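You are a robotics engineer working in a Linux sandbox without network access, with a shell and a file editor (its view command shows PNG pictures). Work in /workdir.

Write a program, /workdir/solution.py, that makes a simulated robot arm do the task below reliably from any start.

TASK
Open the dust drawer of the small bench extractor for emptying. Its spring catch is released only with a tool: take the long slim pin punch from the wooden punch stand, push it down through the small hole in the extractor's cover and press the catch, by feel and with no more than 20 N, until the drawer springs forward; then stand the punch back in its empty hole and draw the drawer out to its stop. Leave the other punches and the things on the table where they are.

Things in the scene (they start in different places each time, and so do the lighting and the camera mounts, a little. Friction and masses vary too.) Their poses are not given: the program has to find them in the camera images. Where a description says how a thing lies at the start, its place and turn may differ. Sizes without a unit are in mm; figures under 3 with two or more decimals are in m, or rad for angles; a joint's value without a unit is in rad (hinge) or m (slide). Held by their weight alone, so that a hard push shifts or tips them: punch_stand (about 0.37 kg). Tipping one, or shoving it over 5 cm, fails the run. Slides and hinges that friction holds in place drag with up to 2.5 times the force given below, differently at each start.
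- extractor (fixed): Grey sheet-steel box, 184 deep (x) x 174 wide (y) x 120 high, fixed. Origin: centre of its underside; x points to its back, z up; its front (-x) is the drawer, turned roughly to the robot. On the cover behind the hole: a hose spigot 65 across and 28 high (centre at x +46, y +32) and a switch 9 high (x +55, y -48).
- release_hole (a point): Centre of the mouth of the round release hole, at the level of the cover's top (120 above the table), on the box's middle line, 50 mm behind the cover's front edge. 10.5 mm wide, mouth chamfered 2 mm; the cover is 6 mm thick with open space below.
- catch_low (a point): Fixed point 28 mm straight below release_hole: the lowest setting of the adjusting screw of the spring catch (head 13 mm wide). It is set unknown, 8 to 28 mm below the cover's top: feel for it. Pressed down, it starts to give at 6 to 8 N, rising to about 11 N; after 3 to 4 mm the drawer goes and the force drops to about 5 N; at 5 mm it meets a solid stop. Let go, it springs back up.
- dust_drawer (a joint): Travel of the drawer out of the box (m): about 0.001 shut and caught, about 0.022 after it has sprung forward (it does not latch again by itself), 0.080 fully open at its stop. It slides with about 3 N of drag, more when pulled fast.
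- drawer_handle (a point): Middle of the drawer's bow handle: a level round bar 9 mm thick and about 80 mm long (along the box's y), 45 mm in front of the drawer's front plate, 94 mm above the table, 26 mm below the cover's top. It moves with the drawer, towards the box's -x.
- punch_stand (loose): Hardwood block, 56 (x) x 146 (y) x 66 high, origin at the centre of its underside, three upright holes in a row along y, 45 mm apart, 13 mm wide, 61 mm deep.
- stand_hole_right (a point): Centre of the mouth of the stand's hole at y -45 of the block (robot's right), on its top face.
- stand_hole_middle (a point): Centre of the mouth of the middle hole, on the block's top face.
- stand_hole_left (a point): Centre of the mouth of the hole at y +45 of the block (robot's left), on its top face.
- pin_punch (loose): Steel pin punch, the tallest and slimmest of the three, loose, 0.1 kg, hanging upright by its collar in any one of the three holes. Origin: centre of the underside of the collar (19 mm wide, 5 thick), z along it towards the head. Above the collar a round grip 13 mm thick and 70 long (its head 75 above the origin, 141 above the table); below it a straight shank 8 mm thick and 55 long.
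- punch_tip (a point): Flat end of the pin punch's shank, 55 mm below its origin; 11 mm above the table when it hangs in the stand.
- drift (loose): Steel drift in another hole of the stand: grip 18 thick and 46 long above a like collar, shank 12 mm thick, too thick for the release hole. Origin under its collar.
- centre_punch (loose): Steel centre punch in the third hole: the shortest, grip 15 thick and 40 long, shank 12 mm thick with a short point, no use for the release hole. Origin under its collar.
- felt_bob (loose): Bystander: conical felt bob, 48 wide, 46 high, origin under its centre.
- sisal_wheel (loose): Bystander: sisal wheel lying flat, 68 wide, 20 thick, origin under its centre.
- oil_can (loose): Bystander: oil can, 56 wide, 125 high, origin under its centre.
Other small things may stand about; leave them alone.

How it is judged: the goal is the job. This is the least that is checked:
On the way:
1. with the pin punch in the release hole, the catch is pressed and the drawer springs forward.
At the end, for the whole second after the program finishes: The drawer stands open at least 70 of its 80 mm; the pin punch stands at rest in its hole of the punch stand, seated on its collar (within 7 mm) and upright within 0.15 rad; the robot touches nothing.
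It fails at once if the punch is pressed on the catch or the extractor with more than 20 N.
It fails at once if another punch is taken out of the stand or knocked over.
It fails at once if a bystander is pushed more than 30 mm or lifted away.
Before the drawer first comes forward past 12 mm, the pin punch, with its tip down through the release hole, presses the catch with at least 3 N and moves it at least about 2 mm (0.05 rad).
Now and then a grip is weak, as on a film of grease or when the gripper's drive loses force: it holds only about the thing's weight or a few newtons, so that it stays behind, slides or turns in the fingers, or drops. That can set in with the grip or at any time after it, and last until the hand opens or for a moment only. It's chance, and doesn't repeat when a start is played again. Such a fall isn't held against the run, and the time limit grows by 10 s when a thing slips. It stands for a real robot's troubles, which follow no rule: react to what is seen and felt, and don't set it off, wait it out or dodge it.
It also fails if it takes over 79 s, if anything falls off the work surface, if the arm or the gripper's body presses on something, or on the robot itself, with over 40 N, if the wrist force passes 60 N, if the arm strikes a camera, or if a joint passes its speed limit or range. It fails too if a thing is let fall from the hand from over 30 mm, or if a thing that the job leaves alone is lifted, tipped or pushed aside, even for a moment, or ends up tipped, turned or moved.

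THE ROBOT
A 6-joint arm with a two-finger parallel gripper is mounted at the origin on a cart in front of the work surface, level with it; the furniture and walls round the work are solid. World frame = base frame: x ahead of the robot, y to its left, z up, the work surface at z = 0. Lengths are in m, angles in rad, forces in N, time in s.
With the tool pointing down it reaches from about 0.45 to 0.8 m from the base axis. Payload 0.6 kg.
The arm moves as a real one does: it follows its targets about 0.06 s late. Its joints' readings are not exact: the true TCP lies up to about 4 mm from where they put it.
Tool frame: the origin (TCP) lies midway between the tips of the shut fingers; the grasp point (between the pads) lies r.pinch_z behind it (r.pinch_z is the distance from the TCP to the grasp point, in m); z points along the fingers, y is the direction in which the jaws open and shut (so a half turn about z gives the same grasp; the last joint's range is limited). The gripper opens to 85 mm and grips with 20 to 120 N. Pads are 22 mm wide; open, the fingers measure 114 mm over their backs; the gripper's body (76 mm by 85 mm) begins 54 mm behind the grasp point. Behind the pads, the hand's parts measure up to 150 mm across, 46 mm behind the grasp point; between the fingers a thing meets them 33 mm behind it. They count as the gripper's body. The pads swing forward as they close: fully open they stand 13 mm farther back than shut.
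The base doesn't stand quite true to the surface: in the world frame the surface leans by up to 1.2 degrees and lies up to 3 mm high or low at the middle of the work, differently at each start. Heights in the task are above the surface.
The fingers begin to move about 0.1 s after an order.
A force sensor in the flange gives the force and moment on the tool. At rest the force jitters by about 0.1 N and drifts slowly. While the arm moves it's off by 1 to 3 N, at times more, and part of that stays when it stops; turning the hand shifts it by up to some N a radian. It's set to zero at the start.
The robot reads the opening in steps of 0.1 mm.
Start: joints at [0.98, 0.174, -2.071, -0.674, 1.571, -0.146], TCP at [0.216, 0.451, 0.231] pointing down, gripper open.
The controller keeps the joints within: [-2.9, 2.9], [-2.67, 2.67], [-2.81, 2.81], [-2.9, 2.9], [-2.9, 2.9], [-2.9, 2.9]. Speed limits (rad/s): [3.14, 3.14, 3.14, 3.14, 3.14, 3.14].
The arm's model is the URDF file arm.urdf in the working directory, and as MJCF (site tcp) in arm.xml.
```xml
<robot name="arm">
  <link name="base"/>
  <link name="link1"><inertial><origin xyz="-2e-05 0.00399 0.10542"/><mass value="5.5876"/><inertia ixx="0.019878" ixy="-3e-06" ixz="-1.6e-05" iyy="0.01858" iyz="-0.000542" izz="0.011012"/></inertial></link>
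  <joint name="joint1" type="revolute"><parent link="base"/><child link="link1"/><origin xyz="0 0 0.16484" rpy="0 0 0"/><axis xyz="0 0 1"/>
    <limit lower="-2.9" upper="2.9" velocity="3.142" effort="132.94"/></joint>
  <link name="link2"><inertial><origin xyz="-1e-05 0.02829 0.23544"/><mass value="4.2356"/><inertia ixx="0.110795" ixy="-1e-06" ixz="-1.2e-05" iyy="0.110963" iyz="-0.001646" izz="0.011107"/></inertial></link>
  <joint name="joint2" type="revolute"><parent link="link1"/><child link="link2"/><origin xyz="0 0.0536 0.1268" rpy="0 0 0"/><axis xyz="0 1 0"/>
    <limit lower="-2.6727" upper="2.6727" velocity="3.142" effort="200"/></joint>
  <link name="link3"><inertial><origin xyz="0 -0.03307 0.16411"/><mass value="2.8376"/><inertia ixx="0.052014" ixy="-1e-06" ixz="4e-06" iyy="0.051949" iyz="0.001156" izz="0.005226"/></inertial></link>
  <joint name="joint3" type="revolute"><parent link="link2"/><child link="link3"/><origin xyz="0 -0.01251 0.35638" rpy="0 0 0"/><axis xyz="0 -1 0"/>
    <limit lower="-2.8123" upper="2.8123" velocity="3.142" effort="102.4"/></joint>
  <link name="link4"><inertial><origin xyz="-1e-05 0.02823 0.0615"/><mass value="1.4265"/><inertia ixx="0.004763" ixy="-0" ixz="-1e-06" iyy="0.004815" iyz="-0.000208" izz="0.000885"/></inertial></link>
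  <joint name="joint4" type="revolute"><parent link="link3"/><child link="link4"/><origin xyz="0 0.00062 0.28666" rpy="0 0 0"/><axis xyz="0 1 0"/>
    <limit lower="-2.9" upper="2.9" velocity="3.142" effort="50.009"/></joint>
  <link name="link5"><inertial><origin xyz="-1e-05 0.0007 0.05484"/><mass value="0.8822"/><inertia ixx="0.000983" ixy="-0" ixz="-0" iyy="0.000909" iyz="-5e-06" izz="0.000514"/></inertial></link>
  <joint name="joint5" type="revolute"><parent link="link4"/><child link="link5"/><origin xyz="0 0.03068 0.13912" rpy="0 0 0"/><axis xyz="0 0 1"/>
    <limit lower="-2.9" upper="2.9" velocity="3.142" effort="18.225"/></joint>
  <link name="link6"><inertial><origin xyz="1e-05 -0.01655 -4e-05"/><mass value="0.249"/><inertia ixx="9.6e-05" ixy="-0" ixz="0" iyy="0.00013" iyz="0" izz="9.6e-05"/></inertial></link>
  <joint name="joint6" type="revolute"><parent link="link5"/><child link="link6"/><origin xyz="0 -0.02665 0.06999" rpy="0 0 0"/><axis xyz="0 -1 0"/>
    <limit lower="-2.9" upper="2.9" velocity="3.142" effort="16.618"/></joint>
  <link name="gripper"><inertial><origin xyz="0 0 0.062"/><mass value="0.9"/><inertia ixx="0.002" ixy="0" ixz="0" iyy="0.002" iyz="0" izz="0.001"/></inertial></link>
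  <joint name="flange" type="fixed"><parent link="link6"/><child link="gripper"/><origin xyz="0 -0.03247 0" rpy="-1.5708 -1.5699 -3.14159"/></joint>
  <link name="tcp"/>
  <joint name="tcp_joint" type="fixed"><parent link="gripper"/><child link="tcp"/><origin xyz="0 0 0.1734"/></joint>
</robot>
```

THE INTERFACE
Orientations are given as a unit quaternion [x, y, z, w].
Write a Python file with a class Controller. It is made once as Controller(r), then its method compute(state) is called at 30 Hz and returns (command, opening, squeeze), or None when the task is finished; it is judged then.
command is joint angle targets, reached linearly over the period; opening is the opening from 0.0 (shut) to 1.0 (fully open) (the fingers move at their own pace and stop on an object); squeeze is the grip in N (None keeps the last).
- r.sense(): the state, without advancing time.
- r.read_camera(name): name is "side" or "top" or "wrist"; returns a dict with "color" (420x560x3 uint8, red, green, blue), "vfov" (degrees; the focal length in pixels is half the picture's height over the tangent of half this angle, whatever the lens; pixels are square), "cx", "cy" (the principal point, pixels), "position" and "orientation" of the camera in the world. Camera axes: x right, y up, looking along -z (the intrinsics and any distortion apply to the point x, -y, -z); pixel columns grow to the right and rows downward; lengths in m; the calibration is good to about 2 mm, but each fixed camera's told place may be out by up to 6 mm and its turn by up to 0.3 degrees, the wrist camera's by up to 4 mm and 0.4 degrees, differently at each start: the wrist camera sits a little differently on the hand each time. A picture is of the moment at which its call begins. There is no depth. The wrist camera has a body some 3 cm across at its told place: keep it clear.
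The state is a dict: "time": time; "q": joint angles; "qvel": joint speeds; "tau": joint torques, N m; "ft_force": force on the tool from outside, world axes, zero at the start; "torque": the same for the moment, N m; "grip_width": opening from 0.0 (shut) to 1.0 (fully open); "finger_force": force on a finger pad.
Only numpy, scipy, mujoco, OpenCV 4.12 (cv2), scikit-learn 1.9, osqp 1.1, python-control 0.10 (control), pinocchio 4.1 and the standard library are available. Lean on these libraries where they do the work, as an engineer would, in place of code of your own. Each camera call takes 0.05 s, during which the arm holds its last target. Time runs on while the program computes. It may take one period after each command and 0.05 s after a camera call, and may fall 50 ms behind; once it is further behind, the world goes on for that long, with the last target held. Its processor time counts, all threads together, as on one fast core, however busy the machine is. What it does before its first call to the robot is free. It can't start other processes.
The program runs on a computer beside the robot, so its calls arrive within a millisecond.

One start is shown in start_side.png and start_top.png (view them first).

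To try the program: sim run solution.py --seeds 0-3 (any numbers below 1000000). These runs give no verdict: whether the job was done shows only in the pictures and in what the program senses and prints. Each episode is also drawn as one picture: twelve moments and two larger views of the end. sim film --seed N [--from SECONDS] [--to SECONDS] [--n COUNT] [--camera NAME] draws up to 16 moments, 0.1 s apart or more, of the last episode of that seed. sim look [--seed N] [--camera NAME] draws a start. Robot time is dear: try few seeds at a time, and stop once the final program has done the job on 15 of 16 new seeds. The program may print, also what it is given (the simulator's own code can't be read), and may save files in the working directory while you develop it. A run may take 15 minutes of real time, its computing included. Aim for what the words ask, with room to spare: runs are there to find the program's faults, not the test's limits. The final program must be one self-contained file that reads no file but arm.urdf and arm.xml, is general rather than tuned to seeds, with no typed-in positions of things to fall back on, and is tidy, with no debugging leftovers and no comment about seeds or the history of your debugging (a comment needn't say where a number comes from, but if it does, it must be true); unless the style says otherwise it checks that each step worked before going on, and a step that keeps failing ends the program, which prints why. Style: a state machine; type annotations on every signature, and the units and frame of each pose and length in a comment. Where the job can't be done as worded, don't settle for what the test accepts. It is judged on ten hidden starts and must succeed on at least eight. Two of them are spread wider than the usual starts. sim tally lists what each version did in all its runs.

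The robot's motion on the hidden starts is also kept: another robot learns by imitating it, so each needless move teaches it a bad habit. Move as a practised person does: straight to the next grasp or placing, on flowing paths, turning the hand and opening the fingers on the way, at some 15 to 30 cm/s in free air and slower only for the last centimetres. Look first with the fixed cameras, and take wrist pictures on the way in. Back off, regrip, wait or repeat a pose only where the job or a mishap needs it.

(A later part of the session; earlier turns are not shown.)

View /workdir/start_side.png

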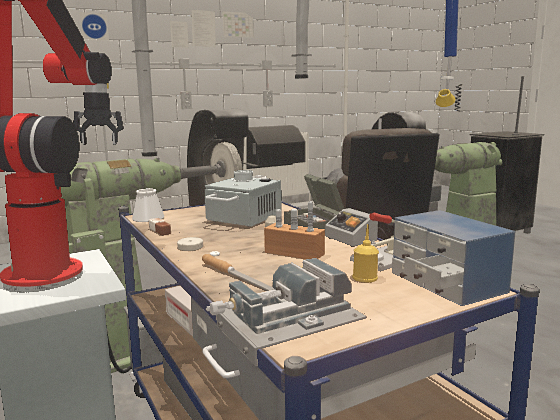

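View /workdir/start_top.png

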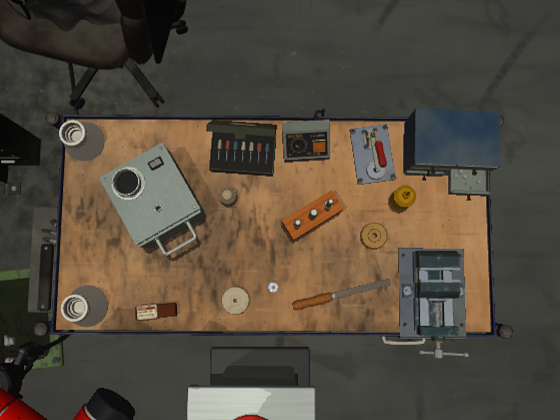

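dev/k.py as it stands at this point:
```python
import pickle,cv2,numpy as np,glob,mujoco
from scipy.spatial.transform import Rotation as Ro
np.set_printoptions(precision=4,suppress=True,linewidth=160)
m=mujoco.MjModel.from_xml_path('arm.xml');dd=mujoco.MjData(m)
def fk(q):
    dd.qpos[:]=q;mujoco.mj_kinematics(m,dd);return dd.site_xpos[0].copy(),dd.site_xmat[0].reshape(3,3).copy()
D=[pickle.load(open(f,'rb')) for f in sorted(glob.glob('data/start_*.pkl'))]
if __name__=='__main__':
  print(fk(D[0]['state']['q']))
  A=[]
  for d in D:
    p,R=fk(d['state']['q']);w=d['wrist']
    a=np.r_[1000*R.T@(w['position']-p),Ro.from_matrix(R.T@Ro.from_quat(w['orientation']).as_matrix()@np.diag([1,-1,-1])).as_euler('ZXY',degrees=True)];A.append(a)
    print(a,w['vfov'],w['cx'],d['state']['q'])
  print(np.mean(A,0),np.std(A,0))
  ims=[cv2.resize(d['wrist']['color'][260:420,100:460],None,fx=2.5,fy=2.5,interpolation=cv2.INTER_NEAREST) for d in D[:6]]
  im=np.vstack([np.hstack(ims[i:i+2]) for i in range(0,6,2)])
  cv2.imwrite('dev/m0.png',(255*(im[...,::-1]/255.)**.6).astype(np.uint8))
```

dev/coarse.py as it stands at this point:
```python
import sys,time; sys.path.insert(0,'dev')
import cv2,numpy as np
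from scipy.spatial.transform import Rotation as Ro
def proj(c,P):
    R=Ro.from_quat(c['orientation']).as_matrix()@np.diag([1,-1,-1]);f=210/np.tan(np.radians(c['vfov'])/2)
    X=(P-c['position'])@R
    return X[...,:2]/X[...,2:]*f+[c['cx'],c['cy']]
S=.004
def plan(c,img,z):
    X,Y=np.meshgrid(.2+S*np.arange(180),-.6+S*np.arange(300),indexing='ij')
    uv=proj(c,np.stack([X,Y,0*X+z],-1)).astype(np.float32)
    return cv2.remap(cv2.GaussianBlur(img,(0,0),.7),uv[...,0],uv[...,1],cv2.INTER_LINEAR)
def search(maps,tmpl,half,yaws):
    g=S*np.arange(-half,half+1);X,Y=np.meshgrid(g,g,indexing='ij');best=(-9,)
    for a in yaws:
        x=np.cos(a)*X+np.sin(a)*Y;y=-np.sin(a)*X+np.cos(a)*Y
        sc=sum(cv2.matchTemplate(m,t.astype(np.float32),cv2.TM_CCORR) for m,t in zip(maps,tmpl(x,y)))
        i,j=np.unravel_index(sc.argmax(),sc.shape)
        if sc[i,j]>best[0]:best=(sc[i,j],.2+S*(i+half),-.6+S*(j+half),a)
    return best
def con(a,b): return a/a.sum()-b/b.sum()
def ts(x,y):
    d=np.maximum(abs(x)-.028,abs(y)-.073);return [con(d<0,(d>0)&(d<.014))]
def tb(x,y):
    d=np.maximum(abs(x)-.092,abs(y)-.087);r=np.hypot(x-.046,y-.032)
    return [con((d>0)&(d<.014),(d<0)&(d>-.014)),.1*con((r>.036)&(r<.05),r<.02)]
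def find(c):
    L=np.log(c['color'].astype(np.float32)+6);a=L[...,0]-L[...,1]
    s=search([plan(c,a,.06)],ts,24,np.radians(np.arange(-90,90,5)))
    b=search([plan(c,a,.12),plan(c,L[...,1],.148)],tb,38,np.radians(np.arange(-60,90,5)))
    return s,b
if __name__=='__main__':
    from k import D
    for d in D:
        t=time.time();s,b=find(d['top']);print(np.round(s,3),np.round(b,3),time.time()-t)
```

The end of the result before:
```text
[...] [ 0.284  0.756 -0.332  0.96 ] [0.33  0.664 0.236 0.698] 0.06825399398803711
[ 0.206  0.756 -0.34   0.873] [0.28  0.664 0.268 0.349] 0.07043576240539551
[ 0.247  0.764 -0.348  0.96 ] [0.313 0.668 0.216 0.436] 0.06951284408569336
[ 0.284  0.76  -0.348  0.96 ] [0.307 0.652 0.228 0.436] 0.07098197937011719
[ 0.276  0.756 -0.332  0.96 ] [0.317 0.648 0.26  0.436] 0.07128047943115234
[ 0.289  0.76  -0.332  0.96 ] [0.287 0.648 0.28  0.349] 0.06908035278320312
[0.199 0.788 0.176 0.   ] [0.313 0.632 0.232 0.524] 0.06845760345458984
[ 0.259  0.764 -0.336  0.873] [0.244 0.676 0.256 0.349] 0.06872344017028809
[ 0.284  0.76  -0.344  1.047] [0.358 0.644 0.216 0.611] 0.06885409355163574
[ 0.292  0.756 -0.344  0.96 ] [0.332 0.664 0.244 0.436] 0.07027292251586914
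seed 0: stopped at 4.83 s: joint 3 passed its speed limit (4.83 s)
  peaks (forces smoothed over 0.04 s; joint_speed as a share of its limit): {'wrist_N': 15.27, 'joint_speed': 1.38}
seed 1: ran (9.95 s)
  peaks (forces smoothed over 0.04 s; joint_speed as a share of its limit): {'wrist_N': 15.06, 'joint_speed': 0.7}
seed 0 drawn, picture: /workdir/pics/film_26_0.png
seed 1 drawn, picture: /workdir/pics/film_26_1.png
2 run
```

```bash
cd /workdir; rm data/sv_*; python - <<'E'
s=open('dev/coarse.py').read()
s=s.replace("return [con(d<0,(d>0)&(d<.014))]","r=np.hypot(x,np.minimum(abs(y),abs(abs(y)-.045)));return [con((d<0)&(r>.013),(d>0)&(d<.014))+.3*con((d<0)&(r>.013),r<.008)]")
s=s.replace("s=search([plan(c,a,.06)]","w=np.median(plan(c,a,0)[40:130,75:225]);a=np.clip(a-w,-.3,.3)\n    s=search([plan(c,np.maximum(a,0),.06)]")
open('dev/coarse.py','w').write(s)
E
python dev/coarse.py
```

```text
[ 0.269  0.64  -0.132  0.262] [0.317 0.668 0.22  0.349] 0.08764982223510742
[ 0.329  0.488 -0.168  0.262] [0.329 0.648 0.284 0.698] 0.07808089256286621
[ 0.273  0.552 -0.188  0.436] [0.266 0.624 0.212 0.524] 0.07897520065307617
[ 0.266  0.612 -0.164  0.   ] [0.309 0.644 0.224 0.436] 0.08198022842407227
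[ 0.28   0.484 -0.14   0.524] [0.327 0.672 0.24  0.349] 0.07536053657531738
[ 0.307  0.552 -0.036  0.436] [0.291 0.668 0.224 0.611] 0.08226656913757324
[ 0.213  0.612 -0.124  0.349] [0.3   0.656 0.224 0.524] 0.0829930305480957
[ 0.295  0.624 -0.168  0.436] [0.294 0.664 0.268 0.436] 0.07882428169250488
[ 0.3    0.496 -0.06  -0.087] [0.3   0.64  0.276 0.611] 0.08516693115234375
[ 0.314  0.468 -0.04  -0.175] [0.304 0.68  0.224 0.611] 0.07994389533996582
[ 0.3    0.516 -0.004  0.175] [0.295 0.68  0.216 0.436] 0.07789850234985352
[ 0.266  0.624 -0.116  0.524] [0.369 0.62  0.236 0.349] 0.08214735984802246
[ 0.296  0.584 -0.032  0.524] [0.306 0.636 0.276 0.436] 0.07982087135314941
[ 0.301  0.532 -0.04   0.524] [0.274 0.68  0.268 0.436] 0.0763857364654541
[ 0.291  0.544 -0.124  0.175] [0.332 0.664 0.236 0.611] 0.082427978515625
[ 0.285  0.44  -0.088  0.175] [0.269 0.66  0.268 0.349] 0.07947707176208496
[ 0.253  0.436 -0.084  0.349] [0.299 0.668 0.216 0.436] 0.07513093948364258
[ 0.297  0.58  -0.04  -0.175] [0.307 0.652 0.228 0.436] 0.07851147651672363
[ 0.282  0.56  -0.04   0.175] [0.317 0.648 0.26  0.436] 0.0787200927734375
[ 0.324  0.508 -0.16   0.   ] [0.283 0.648 0.28  0.349] 0.07326912879943848
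[ 0.281  0.532 -0.228  0.349] [0.314 0.632 0.232 0.524] 0.07144498825073242
[ 0.29   0.58  -0.168  0.524] [0.244 0.676 0.256 0.349] 0.07176756858825684
[ 0.333  0.472 -0.024 -0.175] [0.342 0.644 0.216 0.611] 0.0742042064666748
[ 0.263  0.588 -0.16   0.349] [0.331 0.664 0.244 0.436] 0.0756072998046875
```

```bash
cd /workdir; sim run dev/survey.py --seeds 8-11;sim run dev/survey.py --seeds 20; sim run dev/survey.py --seeds 23; cat > dev/show.py <<'E'
import pickle,sys,cv2,numpy as np
L=pickle.load(open(sys.argv[1],'rb'))
ims=[p['color'] for p in L['pics'] if p['tag']!='start']
while len(ims)%3: ims.append(0*ims[0])
cv2.imwrite('dev/m0.png',np.vstack([np.hstack(ims[i:i+3]) for i in range(0,len(ims),3)])[...,::-1])
E
python dev/show.py data/sv_00.pkl
```

View /workdir/dev/m0.png

```text
seed 8: ran (9.95 s)
  peaks (forces smoothed over 0.04 s; joint_speed as a share of its limit): {'wrist_N': 9.26, 'joint_speed': 0.45}
seed 9: ran (9.95 s)
  peaks (forces smoothed over 0.04 s; joint_speed as a share of its limit): {'wrist_N': 8.72, 'joint_speed': 0.5}
seed 10: ran (9.95 s)
  peaks (forces smoothed over 0.04 s; joint_speed as a share of its limit): {'wrist_N': 8.89, 'joint_speed': 0.42}
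seed 11: ran (9.95 s)
  peaks (forces smoothed over 0.04 s; joint_speed as a share of its limit): {'wrist_N': 11.34, 'joint_speed': 0.53}
seed 8 drawn, picture: /workdir/pics/film_30_8.png
seed 9 drawn, picture: /workdir/pics/film_30_9.png
seed 10 drawn, picture: /workdir/pics/film_30_10.png
seed 11 drawn, picture: /workdir/pics/film_30_11.png
4 run
seed 20: ran (9.95 s)
  peaks (forces smoothed over 0.04 s; joint_speed as a share of its limit): {'wrist_N': 11.83, 'joint_speed': 0.58}
seed 20 drawn, picture: /workdir/pics/film_31_20.png
1 run
seed 23: ran (9.95 s)
  peaks (forces smoothed over 0.04 s; joint_speed as a share of its limit): {'wrist_N': 11.38, 'joint_speed': 0.52}
seed 23 drawn, picture: /workdir/pics/film_32_23.png
1 run
```

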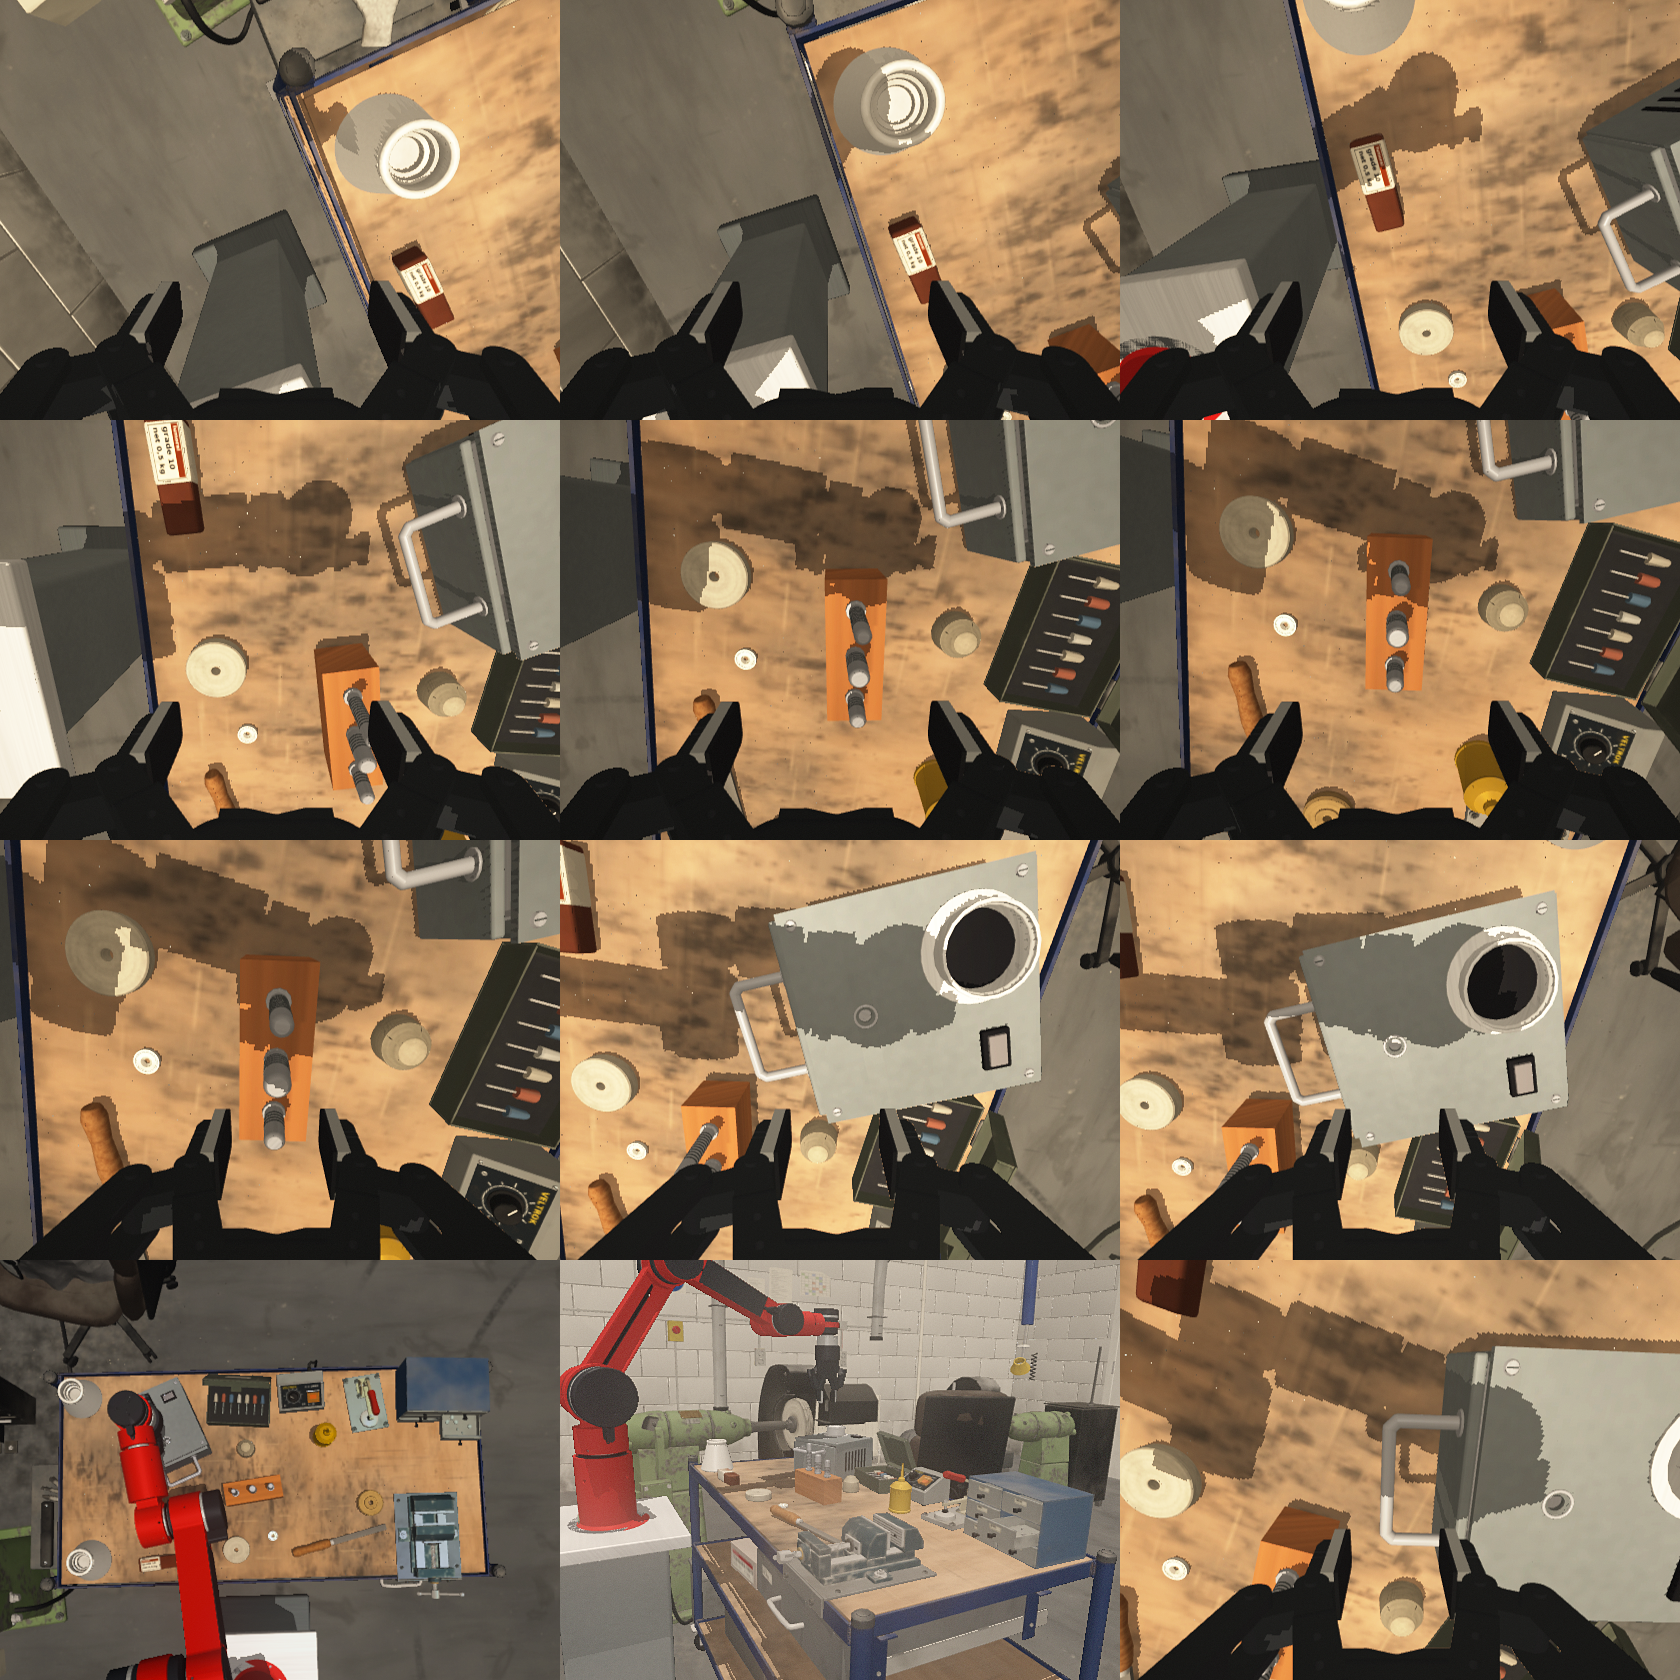

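```bash
cd /workdir; cat > dev/z.py <<'E'
import sys; sys.path.insert(0,'dev')
from k import *
from coarse import proj
import matplotlib; matplotlib.use('Agg'); import matplotlib.pyplot as plt
Ls=[pickle.load(open(f,'rb')) for f in sorted(glob.glob('data/sv_*'))]
r1=[];r2=[];r3=[]
for L in Ls:
    P={p['tag']+p['name']:p for p in L['pics']};s,b=L['coarse']
    c=P['s1wrist'];r1.append(cv2.resize(c['color'][100:330,235:325],None,fx=3.5,fy=3.5,interpolation=cv2.INTER_CUBIC))
    c=P['b0wrist'];u,v=proj(c,np.array([b[1]-.042*np.cos(b[3]),b[2]-.042*np.sin(b[3]),.12])).astype(int)
    r2.append(cv2.resize(c['color'][v-22:v+23,u-22:u+23],None,fx=7,fy=7,interpolation=cv2.INTER_NEAREST))
    c=P['startside'];u,v=proj(c,np.array([s[1],s[2],.08])).astype(int)
    r3.append(cv2.resize(c['color'][v-31:v+32,u-31:u+32],None,fx=5,fy=5,interpolation=cv2.INTER_CUBIC))
cv2.imwrite('dev/m0.png',np.vstack([np.hstack(r) for r in (r1,r2,r3)])[...,::-1])
fig,ax=plt.subplots(4,2,figsize=(18,12))
for j in range(2):
  L=Ls[j*3];t=[s['time'] for s,q in L['st']]
  P=np.array([fk(s['q'])[0] for s,q in L['st']]);C=np.array([fk(q)[0] for s,q in L['st']])
  ax[0,j].plot(t,1000*(P-C));ax[1,j].plot(t,[s['ft_force'] for s,q in L['st']]);ax[2,j].plot(t,[s['q']-q for s,q in L['st']]);ax[3,j].plot(t,[s['torque'] for s,q in L['st']]);ax[0,j].set_ylim(-8,8);ax[2,j].set_ylim(-.02,.02)
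for a in ax.flat:a.grid()
plt.tight_layout();plt.savefig('dev/m1.png')
for p in L['pics']:
  if p['name']=='wrist':
    x,R=fk(p['st']['q']);print(p['tag'],1000*R.T@(p['position']-x),p['st']['grip_width'])
E
python dev/z.py
```

View /workdir/dev/m0.png

View /workdir/dev/m1.png

```text
start [  82.7556   -1.5321 -142.7436] 0.9999531615925058
move [  82.7559   -1.5314 -142.7455] 0.9999531615925058
move [  82.7551   -1.5328 -142.7409] 0.9999531615925058
move [  82.7559   -1.5327 -142.742 ] 0.9999531615925058
move [  82.7552   -1.5318 -142.7447] 0.9999531615925058
move [  82.7566   -1.5321 -142.745 ] 0.9999531615925058
s0 [  82.7566   -1.5326 -142.7424] 0.9999531615925058
s1 [  82.7558   -1.5319 -142.7437] 0.5008430913348946
move [  82.7573   -1.5329 -142.7419] 0.5008430913348946
b0 [  82.7559   -1.5323 -142.7399] 0.5008430913348946
h0 [  82.7554   -1.5316 -142.7446] 0.5008430913348946
```

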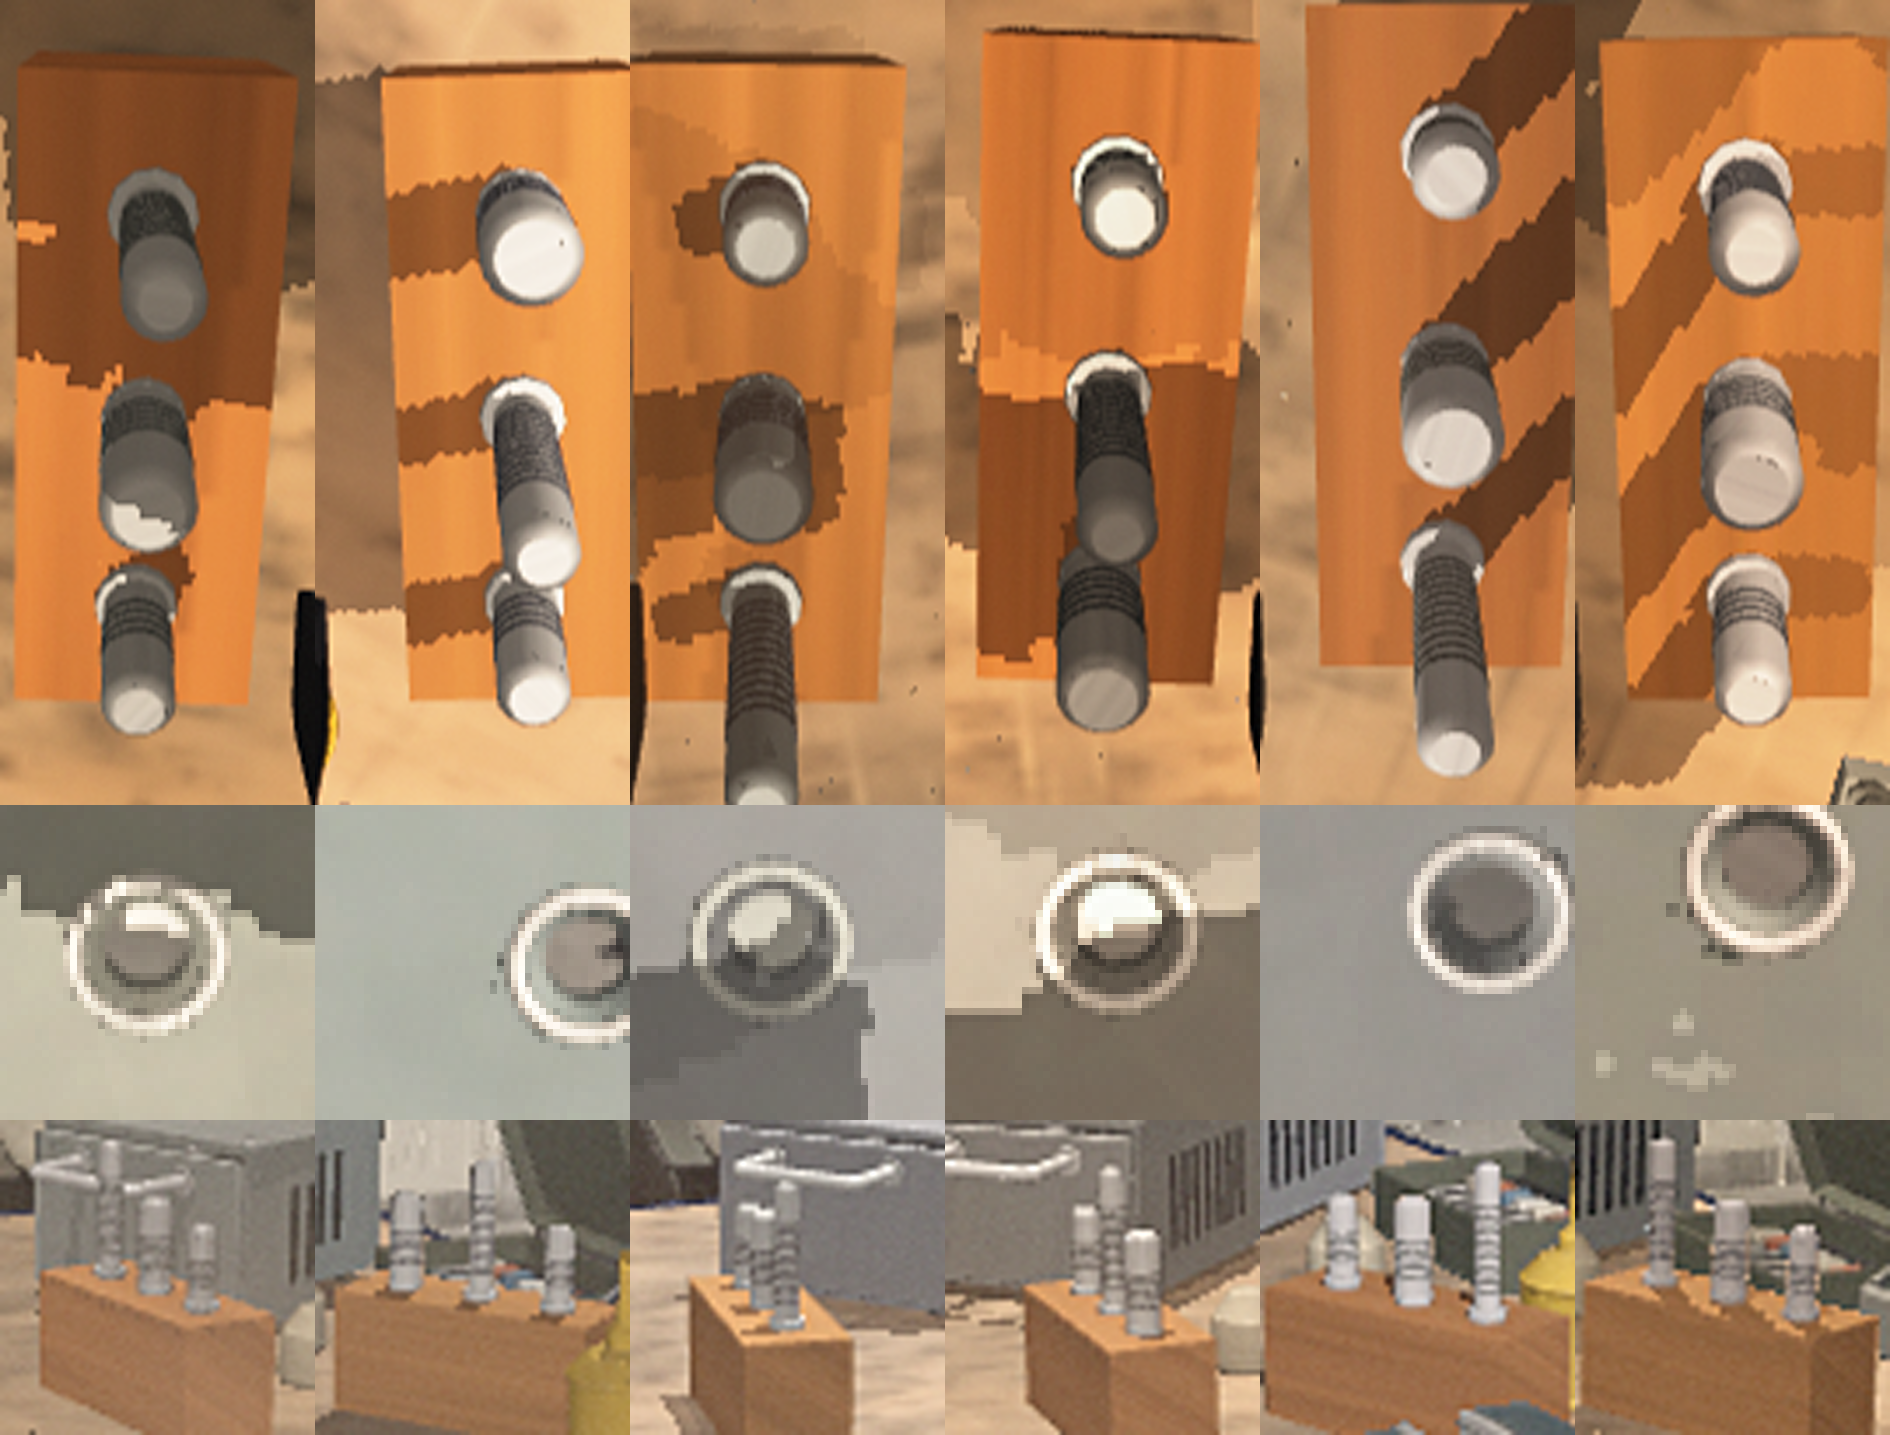

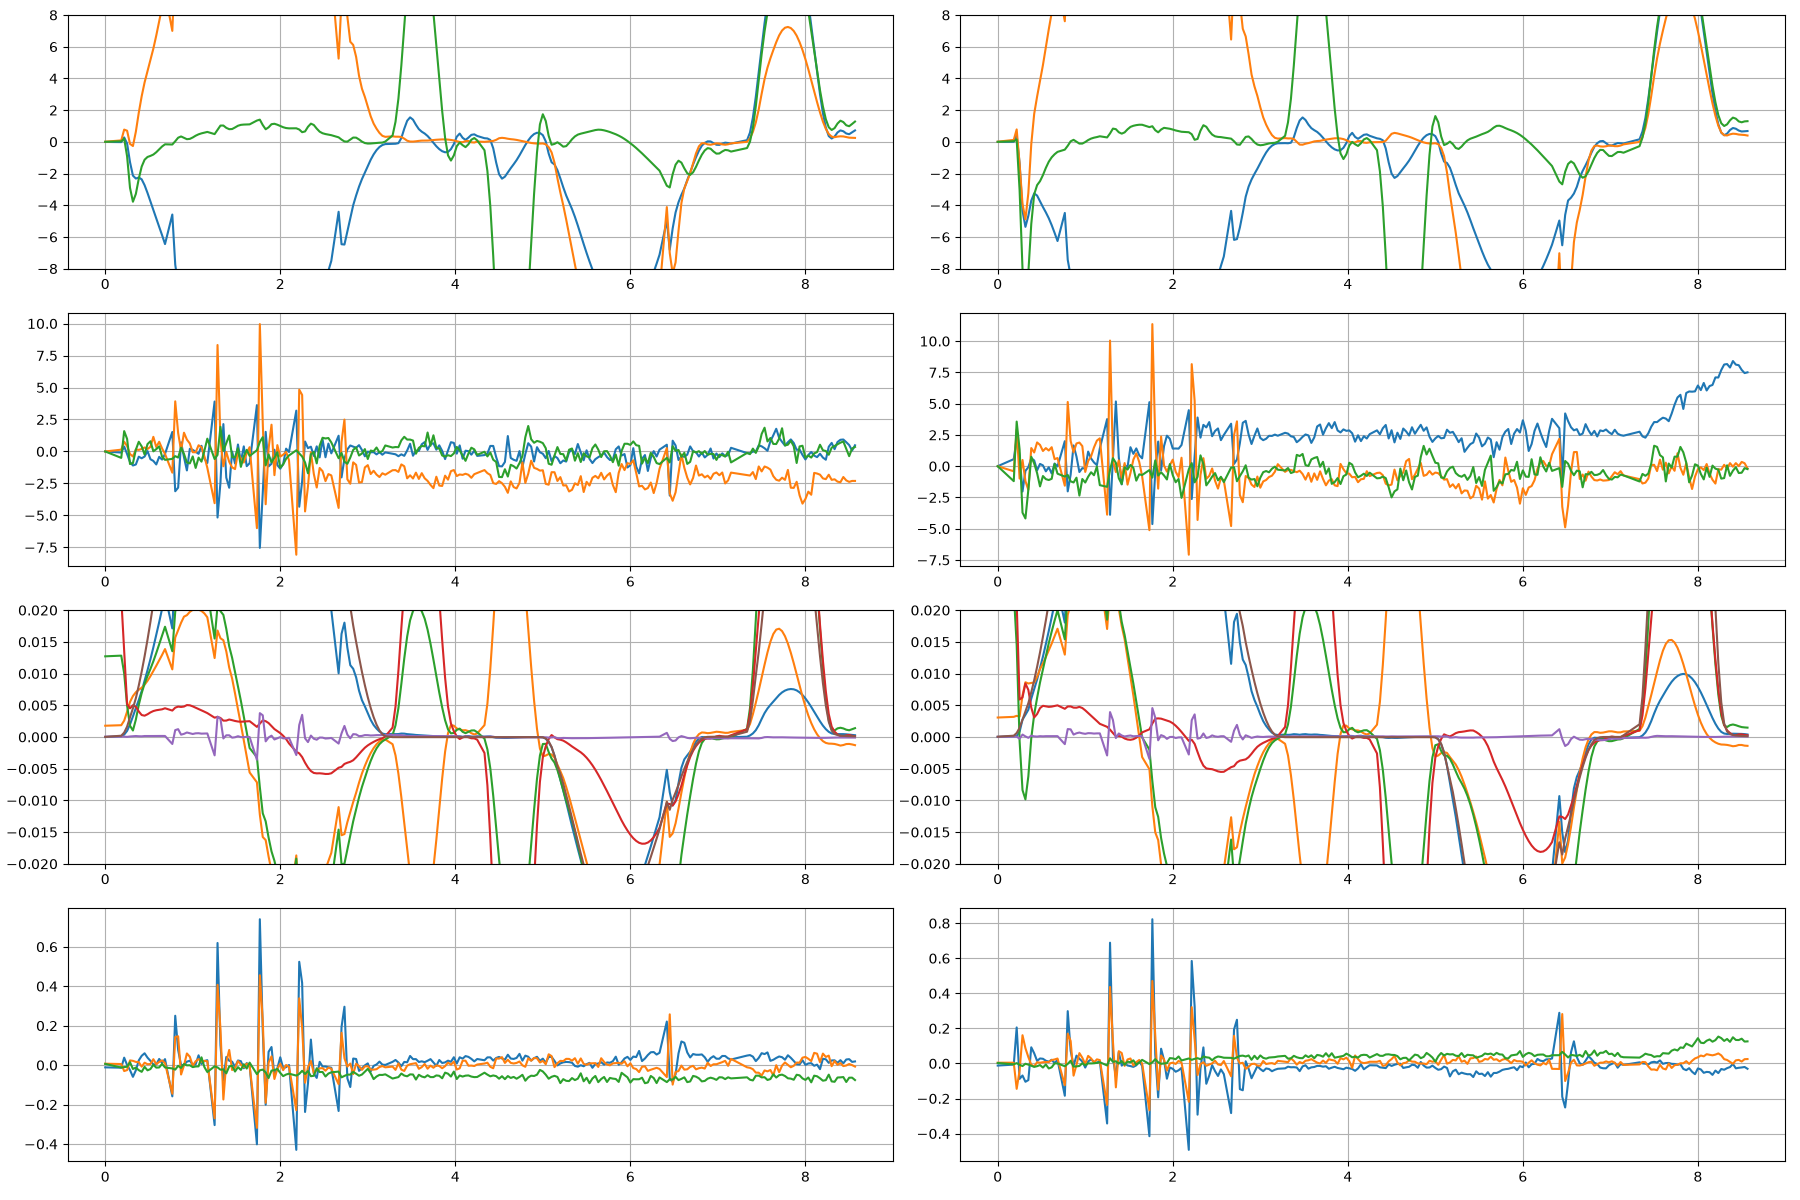

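```bash
cd /workdir; cat > dev/pad.py <<'E'
import sys; sys.path.insert(0,'dev')
from k import *
from coarse import proj
from scipy.optimize import least_squares
# measure pad edges independently, then bundle-adjust pad geometry
def camtool(d):
    p,R=fk(d['state']['q']);w=d['wrist']
    return R.T@(w['position']-p),R.T@Ro.from_quat(w['orientation']).as_matrix()@np.diag([1,-1,-1])
f=210/np.tan(np.radians(D[0]['wrist']['vfov'])/2);c0=np.array([D[0]['wrist']['cx'],D[0]['wrist']['cy']])
t0,R0=camtool(D[0])
def pr(P,x):
    X=(P-t0-x[:3])@(R0@Ro.from_rotvec(x[3:]).as_matrix());return X[:,:2]/X[:,2:]*f+c0
ims=[]
for d in D[:4]:
    im=cv2.resize((255*(d['wrist']['color'][260:420,100:460]/255.)**.6).astype(np.uint8),None,fx=5,fy=5,interpolation=cv2.INTER_NEAREST)
    for s in (1,-1):
        P=np.array([[.011,s*.0425,-.013],[-.011,s*.0425,-.013],[-.011,s*.0425,-.0505],[.011,s*.0425,-.0505]])
        cv2.polylines(im,[((pr(P,np.zeros(6))-[100,260]+.5)*5).astype(np.int32)],True,(255,0,0))
    ims.append(im)
cv2.imwrite('dev/m0.png',np.vstack(ims[:2])[...,::-1])
E
python dev/pad.py
```

View /workdir/dev/m0.png

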